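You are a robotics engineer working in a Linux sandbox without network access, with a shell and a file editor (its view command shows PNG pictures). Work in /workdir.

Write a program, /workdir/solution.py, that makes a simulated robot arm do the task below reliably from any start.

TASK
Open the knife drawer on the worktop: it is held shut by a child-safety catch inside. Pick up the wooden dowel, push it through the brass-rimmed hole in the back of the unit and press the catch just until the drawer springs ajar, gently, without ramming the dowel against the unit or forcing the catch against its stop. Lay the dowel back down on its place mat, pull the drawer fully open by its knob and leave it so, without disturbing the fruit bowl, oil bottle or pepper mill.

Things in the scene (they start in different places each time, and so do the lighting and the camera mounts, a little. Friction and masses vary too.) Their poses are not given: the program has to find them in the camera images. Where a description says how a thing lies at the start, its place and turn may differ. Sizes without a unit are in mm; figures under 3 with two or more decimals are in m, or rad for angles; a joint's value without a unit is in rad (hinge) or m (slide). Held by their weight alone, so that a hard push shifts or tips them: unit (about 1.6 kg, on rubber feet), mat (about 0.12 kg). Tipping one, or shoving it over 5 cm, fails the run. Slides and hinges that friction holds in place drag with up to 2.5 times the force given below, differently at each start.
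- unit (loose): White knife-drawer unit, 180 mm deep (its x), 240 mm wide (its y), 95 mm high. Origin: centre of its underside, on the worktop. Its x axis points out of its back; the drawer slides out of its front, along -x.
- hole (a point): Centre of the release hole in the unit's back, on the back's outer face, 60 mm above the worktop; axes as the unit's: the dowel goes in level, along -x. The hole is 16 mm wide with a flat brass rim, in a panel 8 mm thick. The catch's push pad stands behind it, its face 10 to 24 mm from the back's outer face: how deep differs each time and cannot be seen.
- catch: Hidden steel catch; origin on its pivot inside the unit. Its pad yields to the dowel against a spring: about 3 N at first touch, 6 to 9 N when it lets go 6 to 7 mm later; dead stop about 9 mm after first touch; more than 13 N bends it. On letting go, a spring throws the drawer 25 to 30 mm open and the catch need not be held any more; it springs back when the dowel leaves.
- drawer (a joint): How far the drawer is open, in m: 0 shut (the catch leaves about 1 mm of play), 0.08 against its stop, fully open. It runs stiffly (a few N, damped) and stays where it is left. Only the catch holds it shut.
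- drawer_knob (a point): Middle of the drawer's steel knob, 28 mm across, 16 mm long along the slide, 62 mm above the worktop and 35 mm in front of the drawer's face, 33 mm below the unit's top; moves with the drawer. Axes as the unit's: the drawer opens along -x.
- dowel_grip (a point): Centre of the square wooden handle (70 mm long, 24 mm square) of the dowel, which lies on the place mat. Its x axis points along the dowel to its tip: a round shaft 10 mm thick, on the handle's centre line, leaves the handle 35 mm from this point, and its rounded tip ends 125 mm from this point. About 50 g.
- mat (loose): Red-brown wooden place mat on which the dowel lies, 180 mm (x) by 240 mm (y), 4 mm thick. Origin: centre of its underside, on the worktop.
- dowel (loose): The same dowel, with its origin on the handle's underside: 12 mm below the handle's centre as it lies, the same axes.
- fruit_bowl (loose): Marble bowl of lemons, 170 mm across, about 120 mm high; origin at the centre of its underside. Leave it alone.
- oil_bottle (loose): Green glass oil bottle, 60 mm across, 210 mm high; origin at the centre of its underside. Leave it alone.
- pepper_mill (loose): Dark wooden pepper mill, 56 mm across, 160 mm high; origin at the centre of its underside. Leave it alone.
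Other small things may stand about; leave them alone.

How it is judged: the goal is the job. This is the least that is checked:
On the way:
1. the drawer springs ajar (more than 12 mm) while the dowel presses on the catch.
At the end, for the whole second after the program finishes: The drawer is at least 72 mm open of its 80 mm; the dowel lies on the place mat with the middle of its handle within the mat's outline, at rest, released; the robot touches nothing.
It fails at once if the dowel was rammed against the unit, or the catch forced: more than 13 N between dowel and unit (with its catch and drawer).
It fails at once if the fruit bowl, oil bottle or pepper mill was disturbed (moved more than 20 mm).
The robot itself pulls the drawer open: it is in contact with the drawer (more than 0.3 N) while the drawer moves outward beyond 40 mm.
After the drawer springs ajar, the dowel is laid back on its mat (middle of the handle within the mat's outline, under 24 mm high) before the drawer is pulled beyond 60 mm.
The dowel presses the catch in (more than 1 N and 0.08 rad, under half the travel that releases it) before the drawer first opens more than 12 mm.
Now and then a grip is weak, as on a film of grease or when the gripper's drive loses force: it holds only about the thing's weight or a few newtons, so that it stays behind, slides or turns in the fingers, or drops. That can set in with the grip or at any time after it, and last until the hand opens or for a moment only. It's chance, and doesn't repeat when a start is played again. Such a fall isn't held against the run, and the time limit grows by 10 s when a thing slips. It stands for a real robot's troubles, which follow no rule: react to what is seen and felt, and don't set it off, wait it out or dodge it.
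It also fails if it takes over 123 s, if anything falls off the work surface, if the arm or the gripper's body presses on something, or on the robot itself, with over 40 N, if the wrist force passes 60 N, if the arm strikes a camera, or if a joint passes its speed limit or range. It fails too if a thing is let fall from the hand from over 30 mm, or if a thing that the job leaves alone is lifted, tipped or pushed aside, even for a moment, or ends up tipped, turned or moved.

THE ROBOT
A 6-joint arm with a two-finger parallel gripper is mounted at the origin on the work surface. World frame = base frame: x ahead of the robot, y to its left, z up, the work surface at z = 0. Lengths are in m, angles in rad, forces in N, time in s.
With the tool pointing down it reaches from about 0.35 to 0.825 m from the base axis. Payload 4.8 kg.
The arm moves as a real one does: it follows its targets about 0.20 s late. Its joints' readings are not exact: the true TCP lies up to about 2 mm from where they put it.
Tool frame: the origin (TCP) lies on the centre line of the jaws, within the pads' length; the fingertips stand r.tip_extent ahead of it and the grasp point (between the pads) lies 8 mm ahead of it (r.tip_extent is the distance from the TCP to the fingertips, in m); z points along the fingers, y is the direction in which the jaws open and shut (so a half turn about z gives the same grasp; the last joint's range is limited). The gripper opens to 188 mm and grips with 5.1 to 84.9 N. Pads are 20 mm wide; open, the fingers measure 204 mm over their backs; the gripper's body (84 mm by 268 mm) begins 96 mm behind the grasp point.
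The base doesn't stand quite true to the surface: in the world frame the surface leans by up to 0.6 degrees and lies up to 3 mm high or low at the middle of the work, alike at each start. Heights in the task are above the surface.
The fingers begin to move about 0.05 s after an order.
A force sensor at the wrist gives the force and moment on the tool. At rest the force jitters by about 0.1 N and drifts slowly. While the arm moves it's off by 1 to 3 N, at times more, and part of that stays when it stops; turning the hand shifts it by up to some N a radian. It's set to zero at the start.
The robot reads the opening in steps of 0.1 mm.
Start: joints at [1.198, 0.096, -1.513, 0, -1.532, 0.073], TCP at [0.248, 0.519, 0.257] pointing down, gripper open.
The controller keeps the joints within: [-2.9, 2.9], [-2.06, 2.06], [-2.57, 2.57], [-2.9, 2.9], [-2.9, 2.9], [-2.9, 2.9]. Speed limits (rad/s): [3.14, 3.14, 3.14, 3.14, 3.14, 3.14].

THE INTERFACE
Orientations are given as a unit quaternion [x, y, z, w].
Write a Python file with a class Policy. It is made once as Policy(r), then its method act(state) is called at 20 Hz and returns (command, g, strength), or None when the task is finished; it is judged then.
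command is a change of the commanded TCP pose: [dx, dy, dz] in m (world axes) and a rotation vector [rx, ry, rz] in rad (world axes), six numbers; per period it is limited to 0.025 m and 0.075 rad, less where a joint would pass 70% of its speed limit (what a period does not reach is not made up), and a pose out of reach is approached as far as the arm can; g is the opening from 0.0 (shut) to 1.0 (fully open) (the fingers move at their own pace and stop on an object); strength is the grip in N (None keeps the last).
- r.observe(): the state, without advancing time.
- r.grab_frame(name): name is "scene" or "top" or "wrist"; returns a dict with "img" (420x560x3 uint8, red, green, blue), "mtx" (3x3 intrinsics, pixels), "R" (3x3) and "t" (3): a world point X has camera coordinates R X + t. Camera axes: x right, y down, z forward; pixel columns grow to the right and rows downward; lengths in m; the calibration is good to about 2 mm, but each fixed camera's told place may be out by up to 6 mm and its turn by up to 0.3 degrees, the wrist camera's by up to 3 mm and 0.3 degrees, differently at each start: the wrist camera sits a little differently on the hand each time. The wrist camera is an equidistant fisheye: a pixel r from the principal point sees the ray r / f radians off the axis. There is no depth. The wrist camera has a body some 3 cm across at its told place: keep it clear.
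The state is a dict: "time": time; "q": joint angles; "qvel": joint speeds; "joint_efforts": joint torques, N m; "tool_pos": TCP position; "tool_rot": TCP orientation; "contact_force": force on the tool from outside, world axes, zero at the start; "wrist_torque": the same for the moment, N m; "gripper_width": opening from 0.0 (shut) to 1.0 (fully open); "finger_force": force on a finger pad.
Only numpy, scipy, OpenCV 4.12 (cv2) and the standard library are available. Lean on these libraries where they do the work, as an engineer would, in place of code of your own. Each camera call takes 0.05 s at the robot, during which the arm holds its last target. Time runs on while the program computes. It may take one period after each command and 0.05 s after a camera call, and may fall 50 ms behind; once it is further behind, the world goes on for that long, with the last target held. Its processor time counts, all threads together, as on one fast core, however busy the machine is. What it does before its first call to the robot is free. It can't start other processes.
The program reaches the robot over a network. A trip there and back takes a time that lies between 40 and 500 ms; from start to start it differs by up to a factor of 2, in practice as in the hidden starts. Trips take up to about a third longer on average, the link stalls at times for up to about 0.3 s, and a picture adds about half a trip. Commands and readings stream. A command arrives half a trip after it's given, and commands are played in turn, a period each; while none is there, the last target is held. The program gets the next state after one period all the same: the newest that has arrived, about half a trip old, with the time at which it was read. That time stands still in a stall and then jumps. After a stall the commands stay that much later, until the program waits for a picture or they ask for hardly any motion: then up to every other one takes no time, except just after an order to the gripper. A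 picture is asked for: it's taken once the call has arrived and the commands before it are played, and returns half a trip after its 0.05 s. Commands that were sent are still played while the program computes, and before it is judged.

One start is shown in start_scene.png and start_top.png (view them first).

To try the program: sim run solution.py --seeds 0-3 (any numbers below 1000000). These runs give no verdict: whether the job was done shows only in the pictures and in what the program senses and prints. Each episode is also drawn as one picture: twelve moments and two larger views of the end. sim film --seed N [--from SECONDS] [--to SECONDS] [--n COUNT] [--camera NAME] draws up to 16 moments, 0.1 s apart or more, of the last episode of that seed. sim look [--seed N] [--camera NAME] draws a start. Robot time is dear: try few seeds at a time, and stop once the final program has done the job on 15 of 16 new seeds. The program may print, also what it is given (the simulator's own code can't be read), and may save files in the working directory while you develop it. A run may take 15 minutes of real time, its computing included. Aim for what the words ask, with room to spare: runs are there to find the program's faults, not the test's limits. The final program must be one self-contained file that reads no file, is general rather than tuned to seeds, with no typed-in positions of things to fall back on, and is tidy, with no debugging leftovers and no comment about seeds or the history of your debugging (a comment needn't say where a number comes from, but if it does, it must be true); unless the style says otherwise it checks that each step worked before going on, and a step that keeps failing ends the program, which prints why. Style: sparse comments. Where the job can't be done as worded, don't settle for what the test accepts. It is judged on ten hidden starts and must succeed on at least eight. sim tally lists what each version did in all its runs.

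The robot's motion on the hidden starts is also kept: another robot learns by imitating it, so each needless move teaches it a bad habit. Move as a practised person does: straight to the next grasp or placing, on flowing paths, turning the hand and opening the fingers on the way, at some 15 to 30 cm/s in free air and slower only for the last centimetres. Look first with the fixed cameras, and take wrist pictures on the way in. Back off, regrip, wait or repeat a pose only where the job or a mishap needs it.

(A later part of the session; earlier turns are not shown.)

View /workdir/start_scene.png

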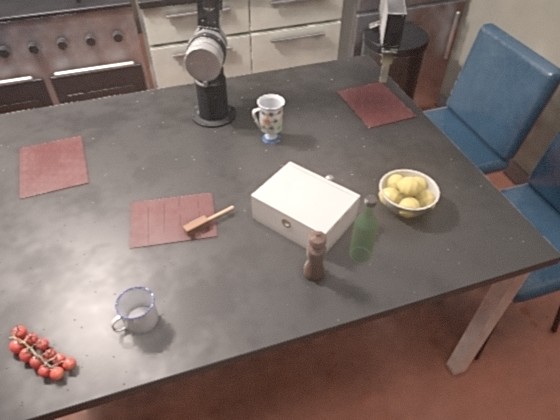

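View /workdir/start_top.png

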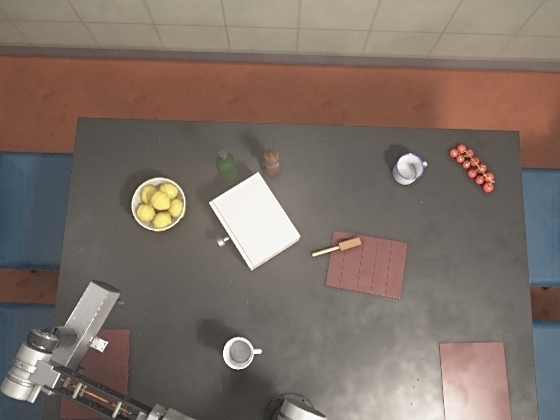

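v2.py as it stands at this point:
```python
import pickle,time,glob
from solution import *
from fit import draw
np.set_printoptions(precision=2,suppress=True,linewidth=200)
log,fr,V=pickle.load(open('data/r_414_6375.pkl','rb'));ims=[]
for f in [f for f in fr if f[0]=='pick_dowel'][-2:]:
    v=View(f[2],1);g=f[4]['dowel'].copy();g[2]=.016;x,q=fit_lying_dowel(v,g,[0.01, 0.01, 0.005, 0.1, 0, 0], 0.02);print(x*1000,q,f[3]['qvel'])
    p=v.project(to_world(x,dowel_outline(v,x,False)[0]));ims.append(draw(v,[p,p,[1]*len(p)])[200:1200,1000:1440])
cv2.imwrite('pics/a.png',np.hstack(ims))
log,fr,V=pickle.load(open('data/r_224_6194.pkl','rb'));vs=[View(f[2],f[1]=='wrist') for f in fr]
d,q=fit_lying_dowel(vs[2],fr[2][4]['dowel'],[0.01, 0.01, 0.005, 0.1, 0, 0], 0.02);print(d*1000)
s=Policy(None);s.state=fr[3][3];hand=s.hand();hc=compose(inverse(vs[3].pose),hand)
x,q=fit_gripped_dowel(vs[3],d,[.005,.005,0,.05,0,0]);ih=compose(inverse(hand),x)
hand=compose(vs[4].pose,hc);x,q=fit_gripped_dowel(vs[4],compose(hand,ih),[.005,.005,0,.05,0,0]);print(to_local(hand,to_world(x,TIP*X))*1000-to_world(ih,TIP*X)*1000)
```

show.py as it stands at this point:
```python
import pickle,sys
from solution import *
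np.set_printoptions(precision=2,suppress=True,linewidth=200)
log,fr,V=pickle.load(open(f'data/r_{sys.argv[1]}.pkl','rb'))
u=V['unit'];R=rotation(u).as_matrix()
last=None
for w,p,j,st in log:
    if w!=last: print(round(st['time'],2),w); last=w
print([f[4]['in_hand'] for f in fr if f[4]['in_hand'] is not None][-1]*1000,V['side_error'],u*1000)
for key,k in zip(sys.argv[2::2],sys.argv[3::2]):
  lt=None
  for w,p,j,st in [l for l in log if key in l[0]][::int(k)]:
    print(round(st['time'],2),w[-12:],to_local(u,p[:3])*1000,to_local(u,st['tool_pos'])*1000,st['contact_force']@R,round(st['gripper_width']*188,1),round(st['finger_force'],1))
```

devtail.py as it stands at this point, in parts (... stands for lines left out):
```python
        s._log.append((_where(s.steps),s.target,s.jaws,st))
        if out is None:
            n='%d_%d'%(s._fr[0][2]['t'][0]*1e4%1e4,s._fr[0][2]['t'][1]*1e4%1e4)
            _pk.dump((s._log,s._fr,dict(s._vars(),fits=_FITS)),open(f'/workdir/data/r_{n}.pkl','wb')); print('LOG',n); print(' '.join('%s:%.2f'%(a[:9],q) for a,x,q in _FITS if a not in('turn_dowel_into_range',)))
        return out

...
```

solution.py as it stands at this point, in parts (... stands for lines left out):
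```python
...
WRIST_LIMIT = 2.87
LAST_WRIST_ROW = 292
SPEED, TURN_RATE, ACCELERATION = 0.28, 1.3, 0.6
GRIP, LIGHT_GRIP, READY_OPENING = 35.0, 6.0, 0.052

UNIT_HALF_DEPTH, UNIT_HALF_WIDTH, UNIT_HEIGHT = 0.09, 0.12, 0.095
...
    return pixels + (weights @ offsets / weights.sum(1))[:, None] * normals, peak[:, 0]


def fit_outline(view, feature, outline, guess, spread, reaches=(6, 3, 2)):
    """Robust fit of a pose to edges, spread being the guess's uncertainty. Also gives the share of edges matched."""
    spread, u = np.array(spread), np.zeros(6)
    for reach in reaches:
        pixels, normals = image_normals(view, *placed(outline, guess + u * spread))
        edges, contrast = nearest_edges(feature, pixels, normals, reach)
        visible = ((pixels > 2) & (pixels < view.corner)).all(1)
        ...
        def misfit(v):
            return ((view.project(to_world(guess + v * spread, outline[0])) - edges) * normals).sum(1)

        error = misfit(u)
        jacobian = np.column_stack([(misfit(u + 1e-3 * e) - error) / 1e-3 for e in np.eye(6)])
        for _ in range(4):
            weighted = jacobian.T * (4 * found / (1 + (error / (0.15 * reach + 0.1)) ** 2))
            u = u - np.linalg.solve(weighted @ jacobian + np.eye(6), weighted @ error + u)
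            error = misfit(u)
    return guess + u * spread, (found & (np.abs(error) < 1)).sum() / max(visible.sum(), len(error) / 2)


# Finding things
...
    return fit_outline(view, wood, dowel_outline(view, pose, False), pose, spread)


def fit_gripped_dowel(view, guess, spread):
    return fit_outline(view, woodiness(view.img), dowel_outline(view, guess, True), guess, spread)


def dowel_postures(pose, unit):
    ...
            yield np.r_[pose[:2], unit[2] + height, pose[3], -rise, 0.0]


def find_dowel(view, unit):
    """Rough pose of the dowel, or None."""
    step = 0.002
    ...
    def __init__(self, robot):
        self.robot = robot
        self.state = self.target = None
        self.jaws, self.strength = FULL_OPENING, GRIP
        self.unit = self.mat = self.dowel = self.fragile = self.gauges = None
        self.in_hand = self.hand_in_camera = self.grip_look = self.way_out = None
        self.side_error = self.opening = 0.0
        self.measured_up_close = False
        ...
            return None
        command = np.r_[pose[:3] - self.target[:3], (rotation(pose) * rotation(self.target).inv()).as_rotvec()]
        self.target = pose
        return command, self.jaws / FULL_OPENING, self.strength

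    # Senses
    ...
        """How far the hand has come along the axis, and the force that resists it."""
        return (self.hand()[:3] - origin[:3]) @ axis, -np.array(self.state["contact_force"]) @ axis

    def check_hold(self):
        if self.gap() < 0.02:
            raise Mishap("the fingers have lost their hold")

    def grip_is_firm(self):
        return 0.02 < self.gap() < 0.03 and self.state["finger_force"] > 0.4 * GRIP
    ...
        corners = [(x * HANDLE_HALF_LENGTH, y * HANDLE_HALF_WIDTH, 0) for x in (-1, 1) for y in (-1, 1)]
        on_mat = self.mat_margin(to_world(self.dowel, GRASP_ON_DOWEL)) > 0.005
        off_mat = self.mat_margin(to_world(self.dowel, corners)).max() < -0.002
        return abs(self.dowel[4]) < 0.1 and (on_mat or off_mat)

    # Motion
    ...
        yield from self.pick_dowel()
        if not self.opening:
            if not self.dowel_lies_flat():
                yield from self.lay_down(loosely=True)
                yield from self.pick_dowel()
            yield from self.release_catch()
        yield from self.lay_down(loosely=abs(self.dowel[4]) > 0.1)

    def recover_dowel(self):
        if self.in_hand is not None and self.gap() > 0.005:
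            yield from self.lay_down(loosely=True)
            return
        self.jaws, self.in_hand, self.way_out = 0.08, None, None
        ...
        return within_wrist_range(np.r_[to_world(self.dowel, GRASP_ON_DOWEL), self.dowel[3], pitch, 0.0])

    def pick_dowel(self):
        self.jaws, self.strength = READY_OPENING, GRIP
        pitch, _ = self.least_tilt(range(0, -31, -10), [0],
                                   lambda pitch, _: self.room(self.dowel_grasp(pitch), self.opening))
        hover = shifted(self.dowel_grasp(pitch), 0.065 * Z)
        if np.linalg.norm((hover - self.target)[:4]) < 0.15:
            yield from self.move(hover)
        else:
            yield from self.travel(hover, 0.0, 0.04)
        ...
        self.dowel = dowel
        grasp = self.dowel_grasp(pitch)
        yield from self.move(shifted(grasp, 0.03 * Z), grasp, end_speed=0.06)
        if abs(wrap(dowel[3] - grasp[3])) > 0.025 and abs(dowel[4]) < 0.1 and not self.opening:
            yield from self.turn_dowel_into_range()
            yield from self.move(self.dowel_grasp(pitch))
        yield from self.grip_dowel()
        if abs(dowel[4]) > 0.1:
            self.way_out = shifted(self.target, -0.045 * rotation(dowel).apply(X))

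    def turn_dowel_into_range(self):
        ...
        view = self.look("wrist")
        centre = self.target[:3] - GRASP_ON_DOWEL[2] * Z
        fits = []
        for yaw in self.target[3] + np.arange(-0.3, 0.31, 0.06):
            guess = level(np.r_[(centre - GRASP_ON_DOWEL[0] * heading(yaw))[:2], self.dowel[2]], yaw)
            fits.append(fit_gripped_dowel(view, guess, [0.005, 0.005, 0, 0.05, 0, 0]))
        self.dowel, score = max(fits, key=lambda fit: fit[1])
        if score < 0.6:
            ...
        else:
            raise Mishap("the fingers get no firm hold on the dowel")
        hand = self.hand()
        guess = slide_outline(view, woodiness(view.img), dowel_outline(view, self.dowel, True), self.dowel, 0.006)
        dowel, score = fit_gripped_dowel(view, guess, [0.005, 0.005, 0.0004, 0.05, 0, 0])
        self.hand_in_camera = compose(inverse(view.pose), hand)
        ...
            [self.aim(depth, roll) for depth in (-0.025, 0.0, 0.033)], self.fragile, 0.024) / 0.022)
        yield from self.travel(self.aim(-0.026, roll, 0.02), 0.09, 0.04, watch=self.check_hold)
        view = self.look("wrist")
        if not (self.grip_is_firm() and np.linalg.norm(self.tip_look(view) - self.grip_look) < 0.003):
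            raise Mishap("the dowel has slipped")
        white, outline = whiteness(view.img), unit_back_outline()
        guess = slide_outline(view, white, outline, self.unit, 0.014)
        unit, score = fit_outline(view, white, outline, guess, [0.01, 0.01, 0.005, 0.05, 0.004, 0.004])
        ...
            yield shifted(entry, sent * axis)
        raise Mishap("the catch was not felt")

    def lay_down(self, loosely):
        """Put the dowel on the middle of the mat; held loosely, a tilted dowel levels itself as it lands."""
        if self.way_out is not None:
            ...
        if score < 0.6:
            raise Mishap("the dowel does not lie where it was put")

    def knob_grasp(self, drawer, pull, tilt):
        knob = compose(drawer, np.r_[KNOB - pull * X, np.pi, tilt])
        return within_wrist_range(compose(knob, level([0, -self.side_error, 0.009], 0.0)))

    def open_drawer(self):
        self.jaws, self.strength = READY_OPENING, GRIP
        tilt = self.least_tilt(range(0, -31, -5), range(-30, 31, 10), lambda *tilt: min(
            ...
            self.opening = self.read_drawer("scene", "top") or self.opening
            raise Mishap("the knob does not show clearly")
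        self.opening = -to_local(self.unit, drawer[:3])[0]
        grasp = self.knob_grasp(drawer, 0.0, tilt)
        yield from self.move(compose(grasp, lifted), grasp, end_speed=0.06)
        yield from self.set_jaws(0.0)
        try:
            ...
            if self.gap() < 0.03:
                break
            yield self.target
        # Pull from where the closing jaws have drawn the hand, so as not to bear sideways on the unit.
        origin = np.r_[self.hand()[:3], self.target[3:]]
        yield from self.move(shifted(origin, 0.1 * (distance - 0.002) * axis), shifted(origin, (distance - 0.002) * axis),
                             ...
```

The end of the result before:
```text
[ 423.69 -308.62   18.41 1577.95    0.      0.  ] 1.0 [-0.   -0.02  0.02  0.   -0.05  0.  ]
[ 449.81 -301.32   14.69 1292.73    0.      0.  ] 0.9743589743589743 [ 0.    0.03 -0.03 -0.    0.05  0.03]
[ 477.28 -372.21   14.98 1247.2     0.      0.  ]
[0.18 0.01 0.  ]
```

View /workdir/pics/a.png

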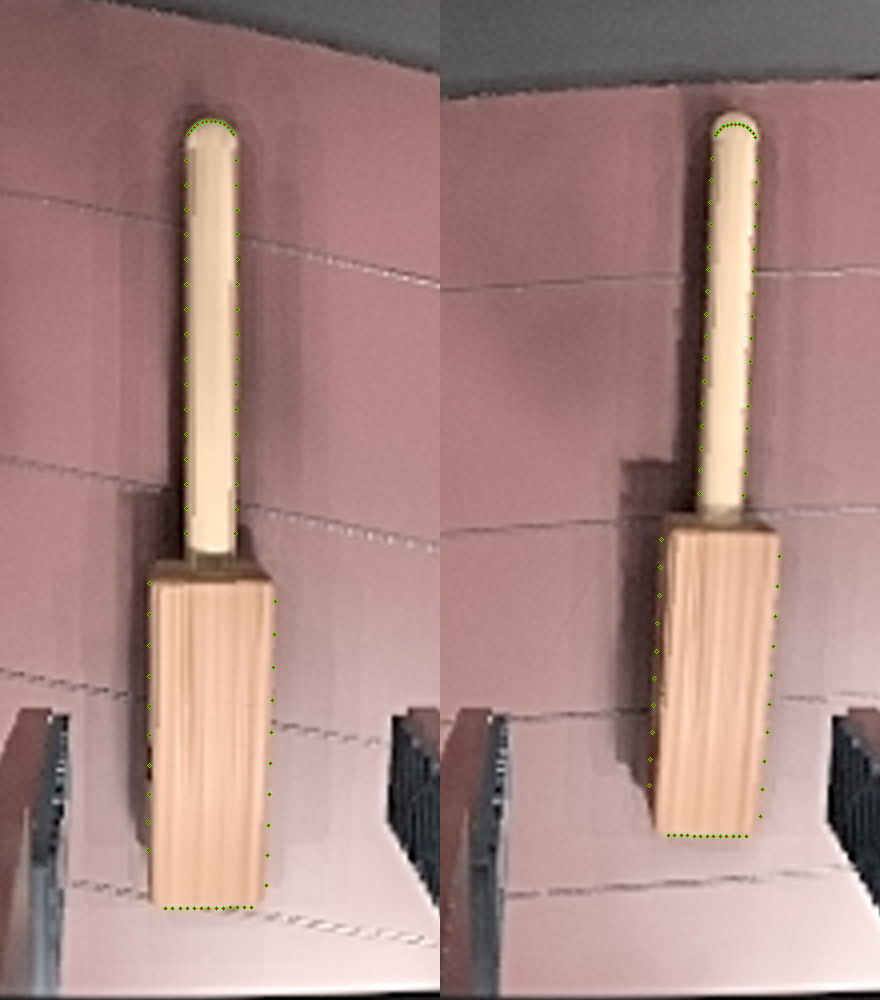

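```bash
cd /workdir; cat >> v2.py <<'E'
log,fr,V=pickle.load(open('data/r_414_6375.pkl','rb'))
f=[f for f in fr if f[0]=='pick_dowel'][-1];v=View(f[2],1);print(v.img[72:88,299].T,woodiness(v.img)[72:88,299])
g=f[4]['dowel'].copy();g[2]=.016;w=woodiness(v.img);p=slide_outline(v,w,dowel_outline(v,g,False),g,.02);print(p*1000)
for R in((6,),(6,3),(6,3,2),(6,6,3,2,2)):
  x,q=fit_outline(v,w,dowel_outline(v,p,False),p,[0.01, 0.01, 0.005, 0.1, 0, 0],R);print(x*1000,q,v.project(to_world(x,dowel_outline(v,p,False)[0][6])),v.project(to_world(x,dowel_outline(v,x,False)[0][6])))
E
python3 v2.py
```

```text
[ 423.69 -308.62   18.41 1577.95    0.      0.  ] 1.0 [-0.   -0.02  0.02  0.   -0.05  0.  ]
[ 449.81 -301.32   14.69 1292.73    0.      0.  ] 0.9743589743589743 [ 0.    0.03 -0.03 -0.    0.05  0.03]
[ 477.28 -372.21   14.98 1247.2     0.      0.  ]
[0.18 0.01 0.  ]
[[143. 157. 156. 158. 159. 159. 158. 156. 153. 153. 155. 159. 156. 158. 156. 159.]
 [112. 120. 114. 114. 115. 115. 114. 112. 109. 110. 111. 115. 111. 113. 111. 114.]
 [111. 118. 112. 112. 113. 114. 112. 110. 108. 108. 109. 113. 110. 111. 109. 113.]] [1. 2. 2. 2. 2. 1. 2. 2. 1. 2. 2. 2. 1. 2. 2. 1.]
[ 448.34 -307.95   16.   1307.31    0.      0.  ]
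[ 449.71 -304.62   10.76 1296.5     0.      0.  ] 0.8205128205128205 [323.06  84.76] [323.06  84.76]
[ 449.98 -302.51   12.15 1294.39    0.      0.  ] 0.9358974358974359 [323.29  82.23] [323.29  82.23]
[ 449.81 -301.32   14.69 1292.73    0.      0.  ] 0.9743589743589743 [323.43  80.54] [323.42  80.54]
[ 449.5  -299.66   18.54 1291.07    0.      0.  ] 0.9743589743589743 [323.5   78.08] [323.5   78.08]
```

```bash
cd /workdir; python3 - <<'E'
s=open('solution.py').read()
def rep(a,b):
    global s
    assert s.count(a)==1,(s.count(a),a)
    s=s.replace(a,b)
rep("GRIP, LIGHT_GRIP, READY_OPENING = 35.0, 6.0, 0.052","GRIP, READY_OPENING = 35.0, 0.052")
rep("guess, spread, reaches=(6, 3, 2)):","guess, spread):")
rep('''    for reach in reaches:
        pixels,''','''    reaches = [6] * 3 + [3] * 4 + [2] * 4
    while reaches:
        reach = reaches.pop(0)
        pixels,''')
rep('''        error = misfit(u)
        jacobian''','''        error = before = misfit(u)
        jacobian''')
rep('''            error = misfit(u)
    return guess''','''            error = misfit(u)
        if np.abs(error - before).max() < 0.05 * reach:
            reaches = [r for r in reaches if r < reach]
    return guess''')
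rep("self.jaws, self.strength = FULL_OPENING, GRIP","self.jaws = FULL_OPENING")
rep("self.jaws / FULL_OPENING, self.strength","self.jaws / FULL_OPENING, GRIP")
s=s.replace("self.jaws, self.strength = READY_OPENING, GRIP","self.jaws = READY_OPENING")
rep("self.hand_in_camera = self.grip_look = self.way_out","self.hand_in_camera = self.way_out")
rep('''        if self.gap() < 0.02:
            raise Mishap("the fingers have lost their hold")
''','''        if not self.holding():
            raise Mishap("the fingers have lost their hold")
''')
rep('''    def check_hold(self):''','''    def holding(self):
        return self.gap() > 0.005

    def check_hold(self):''')
rep('''def fit_gripped_dowel(view, guess, spread):
    return fit_outline(view, woodiness(view.img), dowel_outline(view, guess, True), guess, spread)
''','''def fit_shaft(view, guess, span):
    """Pose of a dowel between the fingers, at the height guessed."""
    wood, outline = woodiness(view.img), dowel_outline(view, guess, True)
    pose = slide_outline(view, wood, outline, guess, span)
    return fit_outline(view, wood, outline, pose, [0.005, 0.005, 0, 0.05, 0, 0])
''')
rep("fits.append(fit_gripped_dowel(view, guess, [0.005, 0.005, 0, 0.05, 0, 0]))","fits.append(fit_shaft(view, guess, 0.004))")
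rep("np.arange(-0.3, 0.31, 0.06)","np.arange(-0.3, 0.31, 0.1)")
a=s.index("        guess = slide_outline(view, woodiness(view.img), dowel_outline(view, self.dowel, True), self.dowel, 0.006)")
b=s.index("    def aim(")
s=s[:a]+'''        dowel, score = fit_shaft(view, self.dowel, 0.008)
        self.hand_in_camera = compose(inverse(view.pose), hand)
        self.in_hand = compose(inverse(hand), dowel)
        if not is_propped(dowel):
            if score < 0.6:
                raise Mishap("the dowel does not show between the fingers")
            # The jaws centre the handle, so any sideways offset seen is the camera's.
            self.side_error = to_world(self.in_hand, GRASP_ON_DOWEL)[1]

    def check_no_slip(self, view):
        hand = compose(view.pose, self.hand_in_camera)
        dowel, score = fit_shaft(view, compose(hand, self.in_hand), 0.0)
        in_hand = compose(inverse(hand), dowel)
        moved = np.abs(to_local(self.in_hand, to_world(in_hand, TIP * X)) - TIP * X)
        if not self.grip_is_firm() or score < 0.75 or moved[0] > 0.0006 or moved[1] > 0.003:
            raise Mishap("the dowel has slipped")
        self.in_hand = in_hand

'''+s[b:]
rep('''        if not (self.grip_is_firm() and np.linalg.norm(self.tip_look(view) - self.grip_look) < 0.003):
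            raise Mishap("the dowel has slipped")
''','''        self.check_no_slip(view)
''')
rep('''def find_dowel(view, unit):''','''def is_propped(dowel):
    return abs(dowel[4]) > 0.1


def find_dowel(view, unit):''')
rep("return abs(self.dowel[4]) < 0.1 and (on_mat","return not is_propped(self.dowel) and (on_mat")
rep("and abs(dowel[4]) < 0.1 and not self.opening","and self.dowel_lies_flat() and not self.opening")
rep('''        if abs(dowel[4]) > 0.1:
            self.way_out''','''        if is_propped(dowel):
            self.way_out''')
rep("lay_down(loosely=abs(self.dowel[4]) > 0.1)","lay_down(tilted=is_propped(self.dowel))")
s=s.replace("loosely=True","tilted=True")
rep('''        if self.in_hand is not None and self.gap() > 0.005:
''','''        if self.in_hand is not None and self.holding():
''')
rep('''            yield from self.lay_down(tilted=True)
            return
''','''            yield from self.lay_down(tilted=True)
        else:
            yield from self.seek_dowel()
        if pressed and not self.opening:
            self.opening = self.read_drawer("scene") or 0.0

    def seek_dowel(self):
''')
rep('''    def recover_dowel(self):
''','''    def recover_dowel(self):
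        pressed = self.way_out is not None
''')
rep("hover = shifted(self.dowel_grasp(pitch), 0.065 * Z)","hover = shifted(self.dowel_grasp(pitch), 0.07 * Z - 0.012 * heading(self.dowel[3]))")
rep("if np.linalg.norm((hover - self.target)[:4]) < 0.15:\n            yield from self.move(hover)","if np.linalg.norm((hover - self.target)[:2]) < 0.06:\n            yield from self.move(np.r_[self.target[:2], hover[2], self.target[3:]], hover)")
a=s.index("    def lay_down("); b=s.index("    def knob_grasp")
s=s[:a]+'''    def lay_down(self, tilted):
        """Put the dowel on the middle of the mat; one that may be tilted is lowered slowly, to level as it lands."""
        if self.way_out is not None:
            yield from self.move(self.way_out, speed=0.05)
            self.way_out = None
        yaw = self.target[3]
        self.dowel = level(self.mat[:3] + HANDLE_HALF_WIDTH * Z - 0.03 * heading(yaw), yaw)
        goal = within_wrist_range(level(to_world(self.dowel, -self.in_hand[:3]), yaw))
        rise = min(0.05, 0.25 * np.linalg.norm((goal - self.target)[:2]))
        yield from self.travel(goal, rise, 0.07, end_speed=0.04, slow_length=0.04 if tilted else 0.012,
                               watch=lambda: self.check_hold() or self.state["contact_force"][2] > 12)
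        self.in_hand = None
        yield from self.set_jaws(READY_OPENING)
        self.dowel, score = fit_shaft(self.look("wrist"), self.dowel, 0.012)
        if score < 0.6:
            raise Mishap("the dowel does not lie where it was put")

'''+s[b:]
rep('''        grasp = self.knob_grasp(drawer, 0.0, tilt)
''','''        if self.opening > DRAWER_TRAVEL - 0.001:
            return
        grasp = self.knob_grasp(drawer, 0.0, tilt)
''')
a=s.index("        # Pull from where")
s=s[:a]+'''        # Pull from where the closing jaws have drawn the hand, so as not to bear on the unit.
        origin = np.r_[self.hand()[:3] + 0.001 * Z, self.target[3:]]
        yield from self.move(shifted(origin, 0.005 * axis), shifted(origin, distance * axis),
                             speed=0.05, end_speed=0.02, slow_length=0.008, watch=self.check_hold)
        drag = self.along(origin, axis)[1]
        yield from self.ease_to(origin, axis, distance + 0.002, drag + 3, 0.004)
        yield from self.move(np.r_[self.hand()[:3], self.target[3:]])
'''
open('solution.py','w').write(s)
s=open('devtail.py').read()
a=s.index("_tl=");b=s.index("_lt=")
s=s[:a]+'''_tl=_P.check_no_slip
def _t(s,v):
    hand = compose(v.pose, s.hand_in_camera); x,q=fit_shaft(v, compose(hand, s.in_hand), 0.0); _FITS.pop()
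    print('  tip',((to_local(s.in_hand,to_world(compose(inverse(hand),x),TIP*X))-TIP*X)*1000).round(2),'in hand',(s.in_hand[:4]*1000).round(1)); return _tl(s,v)
_P.check_no_slip=_t
'''+s[b:]
s=s.replace("print('LOG',n);","print('LOG',n); _summary(s._log,s);")
s+='''
def _summary(log,s):
    import itertools
    R=rotation(s.unit).as_matrix(); out=[]
    for key in ('feel_for_pad','release_catch/ease_to','lay_down','pull'):
        L=[l for l in log if key in l[0]]
        if L:
            F=np.array([l[3]['contact_force'] for l in L])@R; out.append('%s %s'%(key[-7:],F[np.abs(F).argmax(0),[0,1,2]].round(1)))
    L=[l for l in log if 'release_catch/ease_to' in l[0]]
    if L:
        t=to_local(s.unit,L[0][3]['tool_pos'])[0]; i=max(k for k,l in enumerate(log) if 'release_catch/ease_to' in l[0])
        out.append('touch %.1f press %.1f'%(1000*(0.201-t),1000*(t-min(to_local(s.unit,l[3]['tool_pos'])[0] for l in log[i-5:i+15]))))
    L=[l for l in log if 'open_drawer' in l[0] and 'travel' not in l[0]]
    print('  ',' | '.join(out),'| room %.0f'%(1000*min(clearance(np.r_[l[3]['tool_pos'],l[1][3:]],s.fragile,l[3]['gripper_width']*.188) for l in log[::4])))
'''
open('devtail.py','w').write(s)
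E
cat solution.py devtail.py > dev.py; sim run dev.py --seeds 12,7,0,4,11,1 | tee out.txt
```

```text
seed 12: ran (30.16 s, 0.12 s of it while the program computed)
  peaks (forces smoothed over 0.04 s; joint_speed as a share of its limit): {'wrist_N': 9.09, 'joint_speed': 0.46}
  printed:
      tip [-0.14  0.13  0.  ] in hand [-13.6  -0.5 -12.1   1.1]
      gauge 0.026000000000000013
      tilt [-15. -10.] 1.05
      gauge 0.08250000000000006
    done: the drawer is open and the dowel is on its mat
    LOG 414_6375
       for_pad [-1.  -1.  -1.3] | ease_to [ 5.7 -0.8  1.5] | ay_down [-5.8 -4.5 -2.6] | pull [ 3.6 -3.3  8.7] | touch 11.5 press 7.2 | room 18
    find_unit:1.00 find_dowe:1.00 find_mat:1.00 pick_dowe:1.00 grip_dowe:1.00 check_no_:1.00 release_c:0.99 lay_down:1.00 open_draw:0.87
seed 7: ran (30.86 s, 0.1 s of it while the program computed)
  peaks (forces smoothed over 0.04 s; joint_speed as a share of its limit): {'wrist_N': 8.95, 'joint_speed': 0.43}
  printed:
      tip [-0.19  0.44  0.  ] in hand [-13.8   0.3 -12.9  -2.5]
      gauge 0.028000000000000014
      gauge 0.08275000000000005
    done: the drawer is open and the dowel is on its mat
    LOG 73_6383
       for_pad [ 1.7 -1.2 -1.1] | ease_to [6.2 0.8 0.9] | ay_down [ 6.1 -2.5 -2.2] | pull [2.7 2.  9.5] | touch 15.8 press 7.1 | room 105
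    find_unit:1.00 find_dowe:0.97 find_mat:0.99 pick_dowe:1.00 grip_dowe:1.00 check_no_:1.00 release_c:0.88 lay_down:1.00 open_draw:0.90
seed 0: ran (33.38 s, 0.13 s of it while the program computed)
  peaks (forces smoothed over 0.04 s; joint_speed as a share of its limit): {'wrist_N': 8.71, 'joint_speed': 0.41}
  printed:
      tip [0.09 0.35 0.  ] in hand [-13.5  -1.8 -13.1   1.5]
      gauge 0.025250000000000012
      gauge 0.08475000000000005
    done: the drawer is open and the dowel is on its mat
    LOG 531_6376
       for_pad [ 0.9 -1.2 -1.1] | ease_to [ 5.7 -0.9  1. ] | ay_down [ 6.5 -4.6 -2.3] | pull [ 3.5  3.6 -8.3] | touch 15.1 press 7.2 | room 69
    find_unit:0.68 find_dowe:1.00 find_mat:0.99 pick_dowe:1.00 grip_dowe:1.00 check_no_:1.00 release_c:0.99 lay_down:1.00 open_draw:0.92
seed 4: ran (36.11 s, 0.15 s of it while the program computed)
  peaks (forces smoothed over 0.04 s; joint_speed as a share of its limit): {'wrist_N': 8.67, 'joint_speed': 0.44}
  printed:
      tilt [  0. -15.] 1.32
      tip [0.04 0.35 0.09] in hand [-13.8  -1.1 -12.9   2.6]
      gauge 0.025000000000000012
      gauge 0.08350000000000005
    done: the drawer is open and the dowel is on its mat
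    LOG 142_6393
       for_pad [ 1.7  1.5 -2. ] | ease_to [ 6.4 -0.9 -0.7] | ay_down [ 6.5 -3.3  2.5] | pull [ 4.6  3.5 -7.9] | touch 15.6 press 7.5 | room 30
    find_unit:1.00 find_dowe:0.78 find_dowe:0.78 find_dowe:0.78 find_mat:0.99 pick_dowe:1.00 grip_dowe:1.00 check_no_:1.00 release_c:0.90 lay_down:1.00 open_draw:0.90
seed 11: ran (30.38 s, 0.17 s of it while the program computed)
  peaks (forces smoothed over 0.04 s; joint_speed as a share of its limit): {'wrist_N': 10.31, 'joint_speed': 0.4}
  printed:
      tip [-0.32  0.48  0.  ] in hand [-14.4  -1.8 -12.9  -4. ]
      gauge 0.025750000000000012
      tilt [  0. -10.] 1.32
      gauge 0.08100000000000004
    done: the drawer is open and the dowel is on its mat
    LOG 340_6339
       for_pad [ 1.1  0.6 -1.1] | ease_to [5.7 0.8 1. ] | ay_down [5.9 2.9 2.3] | pull [ 4.3 -5.3  9.4] | touch 17.6 press 7.2 | room 24
    find_unit:1.00 find_dowe:0.79 find_dowe:0.81 find_mat:0.99 pick_dowe:1.00 grip_dowe:1.00 check_no_:1.00 release_c:0.97 lay_down:1.00 open_draw:0.93
seed 1: ran (33.39 s, 0.2 s of it while the program computed)
  peaks (forces smoothed over 0.04 s; joint_speed as a share of its limit): {'wrist_N': 6.99, 'joint_speed': 0.44}
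  printed:
      tilt [  0. -10.] 1.23
      tip [0.01 0.38 0.06] in hand [-13.6   0.9 -12.9   8.8]
      gauge 0.02550000000000001
      gauge 0.08400000000000007
    done: the drawer is open and the dowel is on its mat
    LOG 797_6318
       for_pad [-0.7  1.1  1.9] | ease_to [5.1 0.7 0.6] | ay_down [ 5.5  5.2 -2.9] | pull [5.5 5.5 4.2] | touch 17.7 press 7.1 | room 31
    find_unit:0.98 find_dowe:1.00 find_mat:0.99 pick_dowe:0.94 grip_dowe:1.00 check_no_:1.00 release_c:0.88 lay_down:1.00 open_draw:0.91
seed 0 drawn, picture: /workdir/pics/film_32_0.png
seed 1 drawn, picture: /workdir/pics/film_32_1.png
seed 4 drawn, picture: /workdir/pics/film_32_4.png
seed 7 drawn, picture: /workdir/pics/film_32_7.png
seed 11 drawn, picture: /workdir/pics/film_32_11.png
seed 12 drawn, picture: /workdir/pics/film_32_12.png
6 run
```

View /workdir/pics/film_32_4.png

```bash
cd /workdir; python3 show.py 797_6318 release_catch/ease_to 2 lay_down 2 pull 3| cut -c1-130; sim film --seed 12 --from 4 --to 10 --n 12
```

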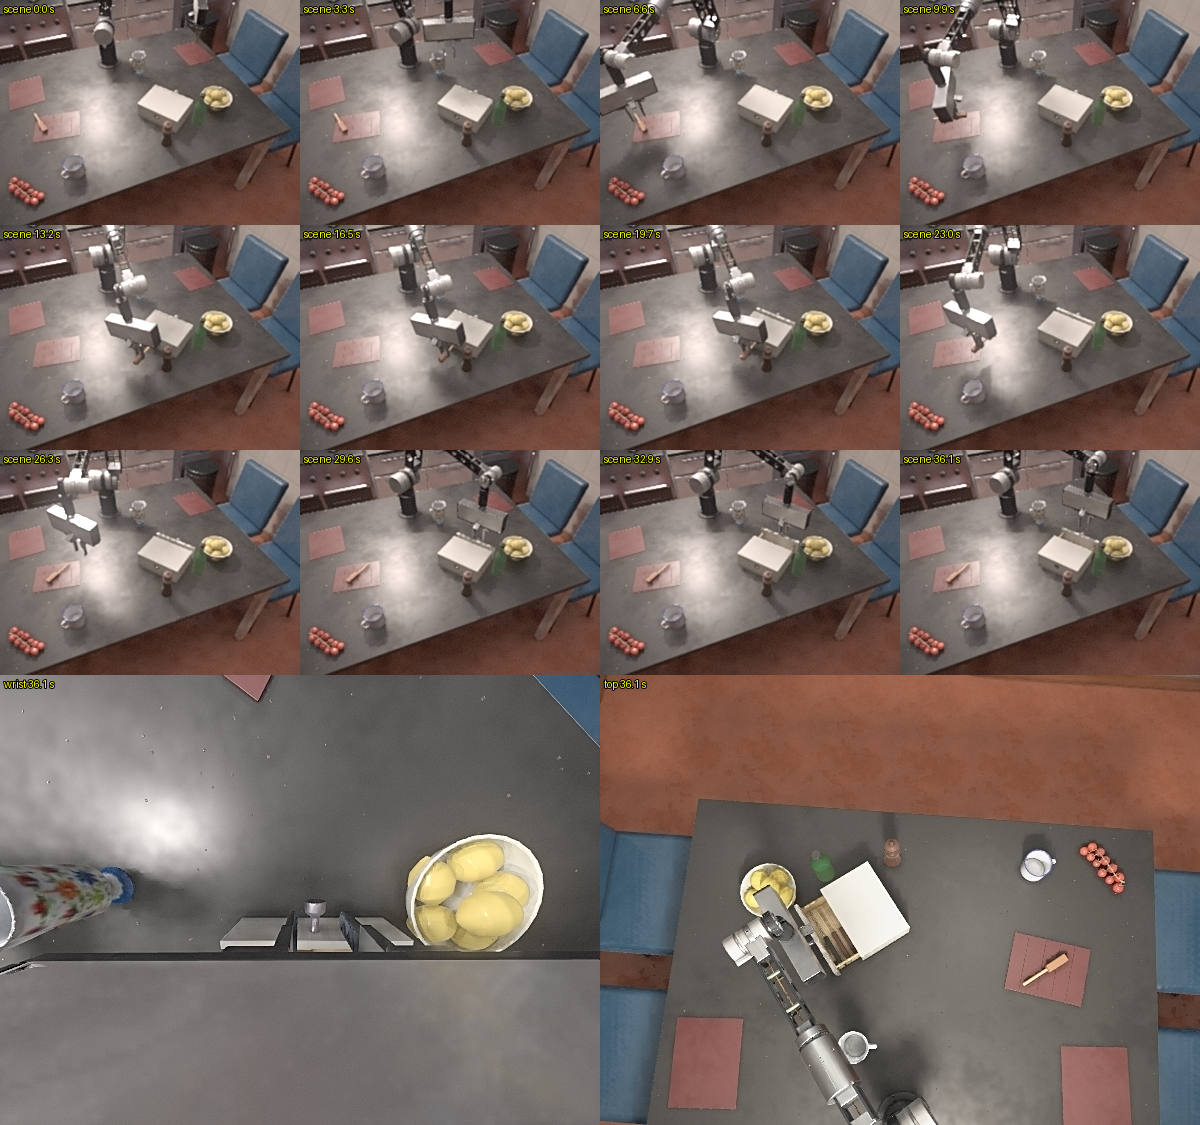

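```text
0.0 survey
0.87 use_dowel/pick_dowel/travel/move
4.72 use_dowel/pick_dowel/move
5.95 use_dowel/pick_dowel/grip_dowel/set_jaws/pause
6.38 use_dowel/release_catch/travel/move
11.56 use_dowel/release_catch/move
12.37 use_dowel/release_catch/feel_for_pad
16.77 use_dowel/release_catch/ease_to
18.27 use_dowel/lay_down/move
19.69 use_dowel/lay_down/travel/move
21.99 use_dowel/lay_down/set_jaws/pause
22.34 open_drawer/travel/move
25.59 open_drawer/move
26.8 open_drawer/set_jaws/pause
27.26 open_drawer/pull
27.4 open_drawer/pull/move
28.82 open_drawer/pull/ease_to
30.37 open_drawer/pull/move
30.51 open_drawer/set_jaws/pause
30.85 open_drawer/move
31.51 
[-13.6    1.14 -12.85   9.6   -0.33  -0.16] 0.0009883684052009148 [ 576.91  191.97    3.45 5257.07   -6.72   -0.44]
16.77 atch/ease_to [176.76  -0.97  72.88] [183.28  -2.64  73.42] [ 1.97  0.1  -0.47] 23.8 35.0
16.86 atch/ease_to [176.36  -0.97  72.88] [183.12  -2.27  73.88] [ 2.7   0.61 -0.44] 23.8 34.9
16.94 atch/ease_to [175.96  -0.97  72.88] [183.02  -1.79  74.17] [3.78 0.13 0.58] 23.8 35.0
17.07 atch/ease_to [175.56  -0.97  72.88] [182.04  -0.45  74.4 ] [ 4.29 -0.13  0.43] 23.8 35.0
17.16 atch/ease_to [175.16  -0.97  72.88] [180.82  -0.53  74.  ] [ 4.48 -0.33  0.6 ] 23.8 35.0
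17.27 atch/ease_to [174.83  -0.97  72.88] [179.93  -0.52  73.92] [ 4.58 -0.51  0.42] 23.8 35.0
17.37 atch/ease_to [174.57  -0.97  72.88] [179.34  -0.55  73.89] [ 4.84 -0.42  0.14] 23.8 35.0
17.47 atch/ease_to [174.36  -0.97  72.88] [178.87  -0.55  73.89] [ 4.77 -0.26  0.42] 23.8 35.0
17.57 atch/ease_to [174.19  -0.97  72.88] [178.46  -0.58  73.89] [ 4.85 -0.32  0.42] 23.8 35.0
17.67 atch/ease_to [174.04  -0.97  72.88] [178.1   -0.58  73.88] [ 4.88 -0.4   0.32] 23.8 35.0
17.74 atch/ease_to [173.89  -0.97  72.88] [177.88  -0.58  73.89] [ 4.73 -0.16  0.23] 23.8 35.0
17.87 atch/ease_to [173.74  -0.97  72.88] [177.57  -0.57  73.87] [ 5.03 -0.11  0.43] 23.8 35.0
17.96 atch/ease_to [173.59  -0.97  72.88] [177.32  -0.57  73.86] [ 4.22 -0.21  0.07] 23.8 35.0
18.06 atch/ease_to [173.44  -0.97  72.88] [177.1   -0.58  73.84] [ 4.88 -0.14  0.35] 23.8 35.0
18.15 atch/ease_to [173.29  -0.97  72.88] [176.95  -0.57  73.87] [ 4.95 -0.32  0.21] 23.8 35.0
18.27 ay_down/move [174.1   -0.97  72.88] [176.79  -0.56  73.86] [ 5.14 -0.36  0.31] 23.8 35.0
18.79 ay_down/move [178.86  -0.97  72.88] [176.25  -0.55  73.84] [ 5.41 -0.68  0.21] 23.8 35.0
18.87 ay_down/move [183.85  -0.97  72.88] [176.24  -0.56  73.84] [ 5.55 -0.57  0.32] 23.8 35.0
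18.99 ay_down/move [188.83  -0.97  72.88] [176.23  -0.57  73.83] [ 5.4  -0.48  0.23] 23.8 35.0
19.08 ay_down/move [193.82  -0.97  72.88] [176.21  -0.55  73.82] [ 5.38 -0.62  0.37] 23.8 35.0
19.19 ay_down/move [198.8   -0.97  72.88] [176.65  -0.4   73.91] [ 4.53 -0.29  0.03] 23.8 35.0
19.28 ay_down/move [203.79  -0.97  72.88] [178.59  -0.42  74.49] [ 3.49  0.64 -1.12] 23.8 35.0
19.39 ay_down/move [208.77  -0.97  72.88] [182.    -1.03  74.02] [ 2.92  1.   -1.33] 23.8 35.0
19.48 ay_down/move [213.76  -0.97  72.88] [184.25  -1.61  73.13] [-0.45 -0.44 -0.9 ] 23.8 35.0
19.59 ay_down/move [218.52  -0.97  72.88] [189.83  -0.47  73.07] [-0.2   0.32 -0.63] 23.8 35.0
19.69 /travel/move [219.41  -0.97  73.73] [195.4   -0.06  73.11] [-0.42 -0.18 -0.22] 23.8 35.0
19.79 /travel/move [219.46  -1.01  79.85] [201.37  -0.15  73.13] [ 0.43  0.69 -0.66] 23.8 35.0
19.89 /travel/move [219.69  -1.76  91.81] [207.62  -0.56  73.17] [-0.58  0.68 -0.68] 23.8 35.0
19.97 /travel/move [221.33  -9.69 107.14] [212.06  -0.82  73.19] [-0.38  0.77 -0.42] 23.8 35.0
20.08 /travel/move [225.63 -31.54 114.25] [217.5   -1.49  73.4 ] [-0.48  0.18 -0.96] 23.8 35.0
20.19 /travel/move [230.86 -58.41 115.6 ] [220.37  -2.55  75.68] [-0.46  0.52 -0.27] 23.8 35.0
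20.29 /travel/move [236.11 -85.39 115.  ] [219.93  -3.55  79.57] [-0.84  0.96 -2.9 ] 23.8 35.0
20.39 /travel/move [ 241.34 -112.34  113.59] [218.93  -5.29  91.82] [ 0.68  1.46 -0.59] 23.8 35.0
20.47 /travel/move [ 246.57 -139.27  111.77] [218.18  -8.96 103.91] [-3.14  5.17 -1.14] 23.8 35.0
20.59 /travel/move [ 251.8  -166.19  109.75] [226.34 -33.02 115.77] [ 0.68 -0.02 -0.05] 23.8 35.0
20.69 /travel/move [ 257.02 -193.1   107.63] [231.27 -57.78 118.  ] [-0.46  0.55  0.43] 23.8 35.0
20.78 /travel/move [ 262.24 -220.01  105.43] [236.44 -81.98 118.15] [0.25 0.43 0.11] 23.8 35.0
20.88 /travel/move [ 267.45 -246.87  102.71] [ 241.48 -106.49  117.28] [ 0.42 -1.4  -0.82] 23.8 35.0
20.98 /travel/move [ 272.62 -273.58   98.77] [ 247.4  -135.61  115.59] [ 0.15  0.63 -0.91] 23.8 35.0
21.07 /travel/move [ 277.7  -299.9    92.73] [ 252.42 -160.3   113.86] [-0.15 -0.47 -0.11] 23.8 35.0
21.19 /travel/move [ 282.55 -325.16   83.13] [ 258.79 -191.68  111.49] [-0.79  0.39 -1.72] 23.8 35.0
21.29 /travel/move [ 286.36 -345.23   69.64] [ 264.28 -218.56  109.18] [-0.44  1.46 -0.79] 23.8 35.0
21.39 /travel/move [ 288.53 -356.85   55.16] [ 269.76 -245.34  106.13] [-0.38 -0.04 -0.46] 23.8 35.0
21.49 /travel/move [ 289.43 -361.89   43.26] [ 275.19 -271.93  101.7 ] [-0.01  0.34 -1.14] 23.8 35.0
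21.58 /travel/move [ 289.7  -363.51   36.28] [ 279.21 -296.49   95.49] [-0.45 -0.7  -0.11] 23.8 35.0
21.68 /travel/move [ 289.78 -364.07   32.34] [ 284.03 -320.5    85.46] [0.26 0.88 0.66] 23.8 35.0
21.77 /travel/move [ 289.82 -364.39   28.42] [ 288.35 -339.35   73.9 ] [ 0.35  0.91 -1.  ] 23.8 35.0
21.89 /travel/move [ 289.82 -364.51   25.03] [ 291.21 -353.56   59.55] [-0.01 -0.38 -0.48] 23.8 35.0
21.99 t_jaws/pause [ 289.81 -364.52   24.02] [ 290.9  -359.78   47.66] [-0.23 -0.24 -1.22] 23.8 35.0
22.09 t_jaws/pause [ 289.81 -364.52   24.02] [ 290.66 -362.33   39.73] [-0.35  0.94 -0.71] 23.8 35.0
22.19 t_jaws/pause [ 289.81 -364.52   24.02] [ 290.48 -363.42   34.07] [-0.51  0.7  -0.86] 23.8 35.0
22.28 t_jaws/pause [ 289.81 -364.52   24.02] [ 290.25 -363.98   29.83] [-0.01  0.74 -0.34] 23.8 35.0
27.26 _drawer/pull [-150.36    4.59   71.31] [-150.07    4.62   74.33] [-0.15  0.42 -0.1 ] 52.0 0.0
27.4 er/pull/move [-151.22    4.59   71.59] [-150.08    4.59   72.48] [-0.3  -1.39  0.19] 27.8 2.8
27.55 er/pull/move [-158.41    4.62   72.51] [-150.1     4.67   72.44] [-0.39  0.38  1.59] 26.9 35.0
27.71 er/pull/move [-165.87    4.64   72.92] [-150.1     4.67   72.41] [-0.39  0.48  2.22] 26.9 35.0
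27.86 er/pull/move [-173.33    4.67   73.16] [-150.11    4.66   72.38] [-0.13  0.55  3.41] 26.9 35.0
28.02 er/pull/move [-180.8     4.7    73.31] [-150.63    4.67   72.47] [3.58 0.98 0.59] 26.9 35.0
28.16 er/pull/move [-188.27    4.72   73.41] [-158.85    4.71   72.45] [2.7  1.42 3.16] 26.9 35.0
28.32 er/pull/move [-195.66    4.75   73.46] [-169.33    4.74   72.53] [3.58 3.38 2.68] 26.9 35.0
28.46 er/pull/move [-199.01    4.76   73.47] [-177.9     4.8    72.67] [3.18 4.63 0.08] 26.9 35.0
28.62 er/pull/move [-202.      4.77   73.47] [-186.21    4.86   72.77] [ 2.76  4.68 -0.8 ] 26.9 35.0
28.76 er/pull/move [-204.71    4.78   73.48] [-192.79    4.91   72.82] [ 2.46  5.03 -0.58] 26.9 35.0
28.9 pull/ease_to [-205.31    4.79   73.48] [-197.28    4.94   72.85] [ 2.22  5.2  -0.7 ] 26.9 35.0
29.06 pull/ease_to [-205.91    4.79   73.48] [-200.83    4.98   72.89] [ 2.32  5.4  -0.93] 26.9 35.0
29.22 pull/ease_to [-206.44    4.79   73.48] [-203.78    5.     72.91] [ 1.68  5.09 -0.75] 26.9 35.0
29.37 pull/ease_to [-206.72    4.79   73.48] [-205.19    4.99   72.93] [ 1.53  5.48 -0.86] 26.9 35.0
29.5 pull/ease_to [-206.95    4.79   73.48] [-205.42    4.26   72.93] [ 2.62  4.29 -1.53] 26.9 35.0
29.67 pull/ease_to [-207.17    4.79   73.48] [-205.58    3.91   72.96] [ 3.66  4.05 -2.73] 26.9 35.0
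29.78 pull/ease_to [-207.4     4.79   73.48] [-205.63    3.78   72.98] [ 4.14  3.56 -3.02] 26.9 35.0
29.95 pull/ease_to [-207.62    4.79   73.48] [-205.7     3.72   72.98] [ 4.62  3.58 -3.09] 26.9 35.0
30.11 pull/ease_to [-207.85    4.8    73.48] [-205.76    3.63   72.97] [ 4.99  3.02 -2.65] 26.9 35.0
30.27 pull/ease_to [-208.07    4.8    73.48] [-205.84    3.54   72.95] [ 5.29  3.14 -2.66] 26.9 35.0
30.4 er/pull/move [-206.43    3.8    73.08] [-205.94    3.48   72.97] [ 5.4   3.12 -2.71] 26.9 35.0
picture: /workdir/pics/part_0_12.png
```

View /workdir/pics/part_0_12.png

```bash
cd /workdir; for n in 531_6376 142_6393 340_6339; do python3 show.py $n pull 3| grep -a "\[" | cut -c1-130; done
```

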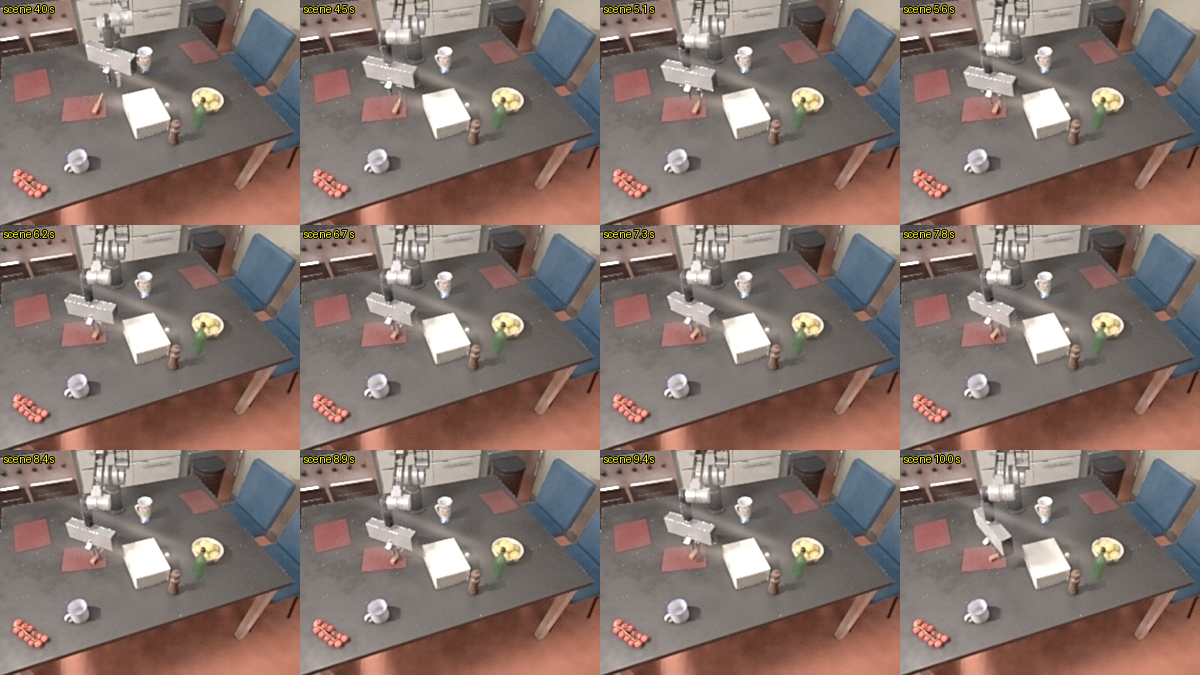

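```text
[-13.45  -1.54 -13.06   2.11  -0.17  -0.47] -0.0017833910771911145 [ 562.77   -7.27    2.44 5002.99   -5.66    0.55]
26.73 _drawer/pull [-150.66    1.     71.78] [-150.34    0.78   78.74] [-0.02 -0.86 -0.27] 52.0 0.0
26.87 _drawer/pull [-150.66    1.     71.78] [-150.46    0.8    73.83] [-0.25 -1.13 -0.32] 52.0 0.0
26.92 _drawer/pull [-150.66    1.     71.78] [-150.49    0.89   73.23] [-0.19 -0.61 -0.25] 49.3 0.0
27.18 er/pull/move [-153.77    1.11   72.38] [-150.53    1.33   72.65] [-0.19 -0.24  0.72] 26.9 35.0
27.33 er/pull/move [-161.19    1.22   72.95] [-150.52    1.35   72.65] [-0.73 -0.37  1.12] 26.9 35.0
27.5 er/pull/move [-168.63    1.27   73.25] [-150.5     1.32   72.61] [-0.94  0.05  2.28] 26.9 35.0
27.62 er/pull/move [-176.08    1.31   73.43] [-150.52    1.32   72.59] [-1.07  0.14  2.84] 26.9 35.0
27.8 er/pull/move [-183.52    1.33   73.54] [-150.54    1.33   72.62] [0.09 0.07 2.35] 26.9 35.0
27.93 er/pull/move [-190.97    1.35   73.61] [-152.36    1.37   72.7 ] [ 3.42 -1.07 -0.14] 26.9 35.0
28.07 er/pull/move [-197.18    1.36   73.64] [-160.84    1.4    72.74] [2.65 0.93 0.72] 26.9 35.0
28.25 er/pull/move [-200.16    1.36   73.65] [-172.29    1.41   72.82] [2.45 2.31 0.16] 26.9 35.0
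28.4 er/pull/move [-203.14    1.36   73.65] [-180.42    1.22   72.88] [2.26 3.56 0.89] 26.9 35.0
28.42 pull/ease_to [-205.04    1.36   73.65] [-181.24    1.12   72.88] [2.1  3.   0.92] 26.9 35.0
28.67 pull/ease_to [-205.64    1.36   73.65] [-193.6    -0.05   73.05] [ 2.22  3.3  -2.39] 26.9 35.0
28.84 pull/ease_to [-206.24    1.36   73.65] [-199.36   -0.29   73.16] [ 1.05  1.92 -4.09] 26.9 35.0
29.0 pull/ease_to [-206.84    1.36   73.65] [-200.37   -0.27   73.17] [ 1.64  1.31 -4.16] 26.9 35.0
29.15 pull/ease_to [-207.44    1.36   73.65] [-201.88   -0.24   73.23] [ 1.95  0.15 -5.06] 26.9 35.0
29.27 pull/ease_to [-207.97    1.36   73.65] [-203.75   -0.22   73.26] [ 1.45 -0.73 -5.66] 26.9 35.0
29.43 pull/ease_to [-208.29    1.36   73.65] [-205.02   -0.21   73.3 ] [ 1.24 -1.18 -6.51] 26.9 35.0
29.6 pull/ease_to [-208.51    1.36   73.65] [-205.6     0.09   73.48] [ 1.5  -0.77 -7.97] 26.9 35.0
29.72 pull/ease_to [-208.74    1.36   73.65] [-205.69    0.35   73.73] [ 2.34 -0.54 -8.16] 26.9 35.0
29.89 pull/ease_to [-208.96    1.36   73.65] [-206.12    0.61   73.97] [ 2.86 -0.37 -8.11] 26.9 35.0
30.02 pull/ease_to [-209.19    1.37   73.65] [-206.8     0.9    74.02] [ 2.83 -0.35 -8.01] 26.9 35.0
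30.15 er/pull/move [-207.16    0.99   74.07] [-207.43    1.05   74.11] [ 3.06 -0.54 -7.89] 26.9 35.0
[-13.79  -0.44 -12.74  -0.26   0.59  -0.44] -0.0011051859282729883 [ 602.32  164.9     0.93 5352.03   -7.02    0.37]
29.73 _drawer/pull [-150.61    2.02   71.06] [-150.21    1.9    78.21] [ 0.74  0.33 -0.54] 52.0 0.0
29.9 _drawer/pull [-150.61    2.02   71.06] [-150.34    1.87   72.84] [0.71 0.23 0.2 ] 51.6 0.0
30.04 er/pull/move [-151.47    2.04   71.31] [-150.36    2.13   72.  ] [0.56 1.69 0.33] 26.9 35.5
30.19 er/pull/move [-158.65    2.1    72.13] [-150.36    2.11   72.  ] [0.42 0.29 1.09] 26.9 35.0
30.33 er/pull/move [-166.09    2.14   72.5 ] [-150.36    2.12   71.99] [0.25 0.27 1.41] 26.9 35.0
30.49 er/pull/move [-173.52    2.18   72.72] [-150.37    2.11   71.95] [0.04 0.36 3.16] 26.9 35.0
30.62 er/pull/move [-180.96    2.21   72.86] [-150.39    2.1    71.92] [1.28 0.53 3.62] 26.9 35.0
30.77 er/pull/move [-188.41    2.23   72.94] [-150.48    2.09   71.89] [3.05 1.01 4.68] 26.9 35.0
30.93 er/pull/move [-195.76    2.26   72.98] [-158.1     2.18   71.29] [3.56 0.67 5.86] 26.9 35.0
31.08 er/pull/move [-199.07    2.27   73.  ] [-165.79    2.25   71.03] [3.46 1.03 5.21] 26.9 35.0
31.23 er/pull/move [-202.05    2.27   73.  ] [-173.32    2.3    70.99] [3.98 1.05 4.62] 26.9 35.0
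31.38 er/pull/move [-204.75    2.28   73.  ] [-182.      2.36   71.69] [3.85 0.9  3.11] 26.9 35.0
31.55 pull/ease_to [-205.35    2.28   73.  ] [-192.36    2.42   72.29] [3.36 2.31 0.83] 26.9 35.0
31.68 pull/ease_to [-205.95    2.28   73.  ] [-197.56    2.44   72.39] [ 2.68  3.21 -0.49] 26.9 35.0
31.84 pull/ease_to [-206.53    2.29   73.  ] [-203.06    1.9    72.46] [ 2.89  3.5  -2.22] 26.9 35.0
31.98 pull/ease_to [-206.84    2.29   73.  ] [-205.56    1.66   72.51] [ 2.48  3.26 -3.33] 26.9 35.0
32.14 pull/ease_to [-207.06    2.29   73.  ] [-205.85    1.44   72.57] [ 2.6   2.66 -4.81] 26.9 35.0
32.29 pull/ease_to [-207.29    2.29   73.  ] [-205.93    1.29   72.6 ] [ 2.97  2.06 -5.83] 26.9 35.0
32.45 pull/ease_to [-207.51    2.29   73.  ] [-206.05    1.15   72.62] [ 3.5   1.65 -6.92] 26.9 35.0
32.58 pull/ease_to [-207.74    2.29   73.  ] [-206.24    1.06   72.65] [ 3.75  1.07 -7.29] 26.9 35.0
32.75 er/pull/move [-207.33    1.66   72.83] [-206.78    1.02   72.66] [ 3.56  1.07 -7.68] 26.9 35.0
[-14.69  -2.02 -12.95   1.31  -0.02  -0.44] -0.001894119237046687 [ 631.69   39.36    1.56 4779.39   -0.93    5.24]
24.49 _drawer/pull [-152.04    0.69   71.33] [-152.02    0.31   73.43] [-0.14 -0.17  0.34] 52.0 0.0
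24.64 er/pull/move [-152.88    0.69   71.58] [-152.11    0.66   72.34] [ 0.15 -0.35  0.01] 29.6 0.0
24.79 er/pull/move [-159.92    0.73   72.43] [-152.13    0.41   72.17] [ 0.29 -2.43  2.39] 26.9 35.0
24.93 er/pull/move [-167.24    0.77   72.82] [-152.14    0.4    72.15] [ 0.38 -2.73  3.13] 26.9 35.0
25.09 er/pull/move [-174.56    0.81   73.05] [-152.17    0.42   72.1 ] [ 1.42 -3.29  5.15] 26.9 35.0
25.24 er/pull/move [-181.89    0.86   73.19] [-152.9     0.46   71.54] [ 2.13 -4.57  9.18] 26.9 35.0
25.39 er/pull/move [-189.21    0.9    73.28] [-157.44    0.52   71.17] [ 2.89 -4.99  7.76] 26.9 35.0
25.52 er/pull/move [-196.37    0.95   73.33] [-163.88    0.57   71.2 ] [ 2.89 -4.39  7.33] 26.9 35.0
25.68 er/pull/move [-199.51    0.97   73.34] [-171.52    0.65   71.12] [ 1.73 -3.28  6.1 ] 26.9 35.0
25.82 er/pull/move [-202.44    0.99   73.34] [-178.39    0.73   71.03] [ 2.31 -3.07  5.39] 26.9 35.0
25.98 er/pull/move [-205.09    1.     73.34] [-187.71    0.81   71.69] [ 2.89 -2.93  3.83] 26.9 35.0
26.12 pull/ease_to [-205.69    1.01   73.34] [-194.76    0.84   72.36] [ 1.99 -1.1   1.49] 26.9 35.0
26.28 pull/ease_to [-206.29    1.01   73.34] [-200.07    0.85   72.51] [ 2.58  0.8  -2.34] 26.9 35.0
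26.44 pull/ease_to [-206.87    1.01   73.34] [-203.53    0.65   72.6 ] [ 1.85  2.   -4.45] 26.9 35.0
26.58 pull/ease_to [-207.23    1.02   73.34] [-205.07    0.25   72.64] [ 1.63  1.68 -5.71] 26.9 35.0
26.74 pull/ease_to [-207.47    1.02   73.34] [-205.89    0.05   72.7 ] [ 1.52  1.43 -6.94] 26.9 35.0
26.89 pull/ease_to [-207.69    1.02   73.34] [-206.35    0.02   72.81] [ 1.84  0.55 -7.42] 26.9 35.0
27.02 pull/ease_to [-207.92    1.02   73.34] [-206.77    0.06   73.04] [ 1.61  0.33 -7.43] 26.9 35.0
27.19 pull/ease_to [-208.14    1.02   73.34] [-207.04    0.13   73.2 ] [ 1.94 -0.5  -7.82] 26.9 35.0
27.33 pull/ease_to [-208.37    1.02   73.34] [-207.09    0.39   73.44] [ 2.27 -0.56 -7.58] 26.9 35.0
```

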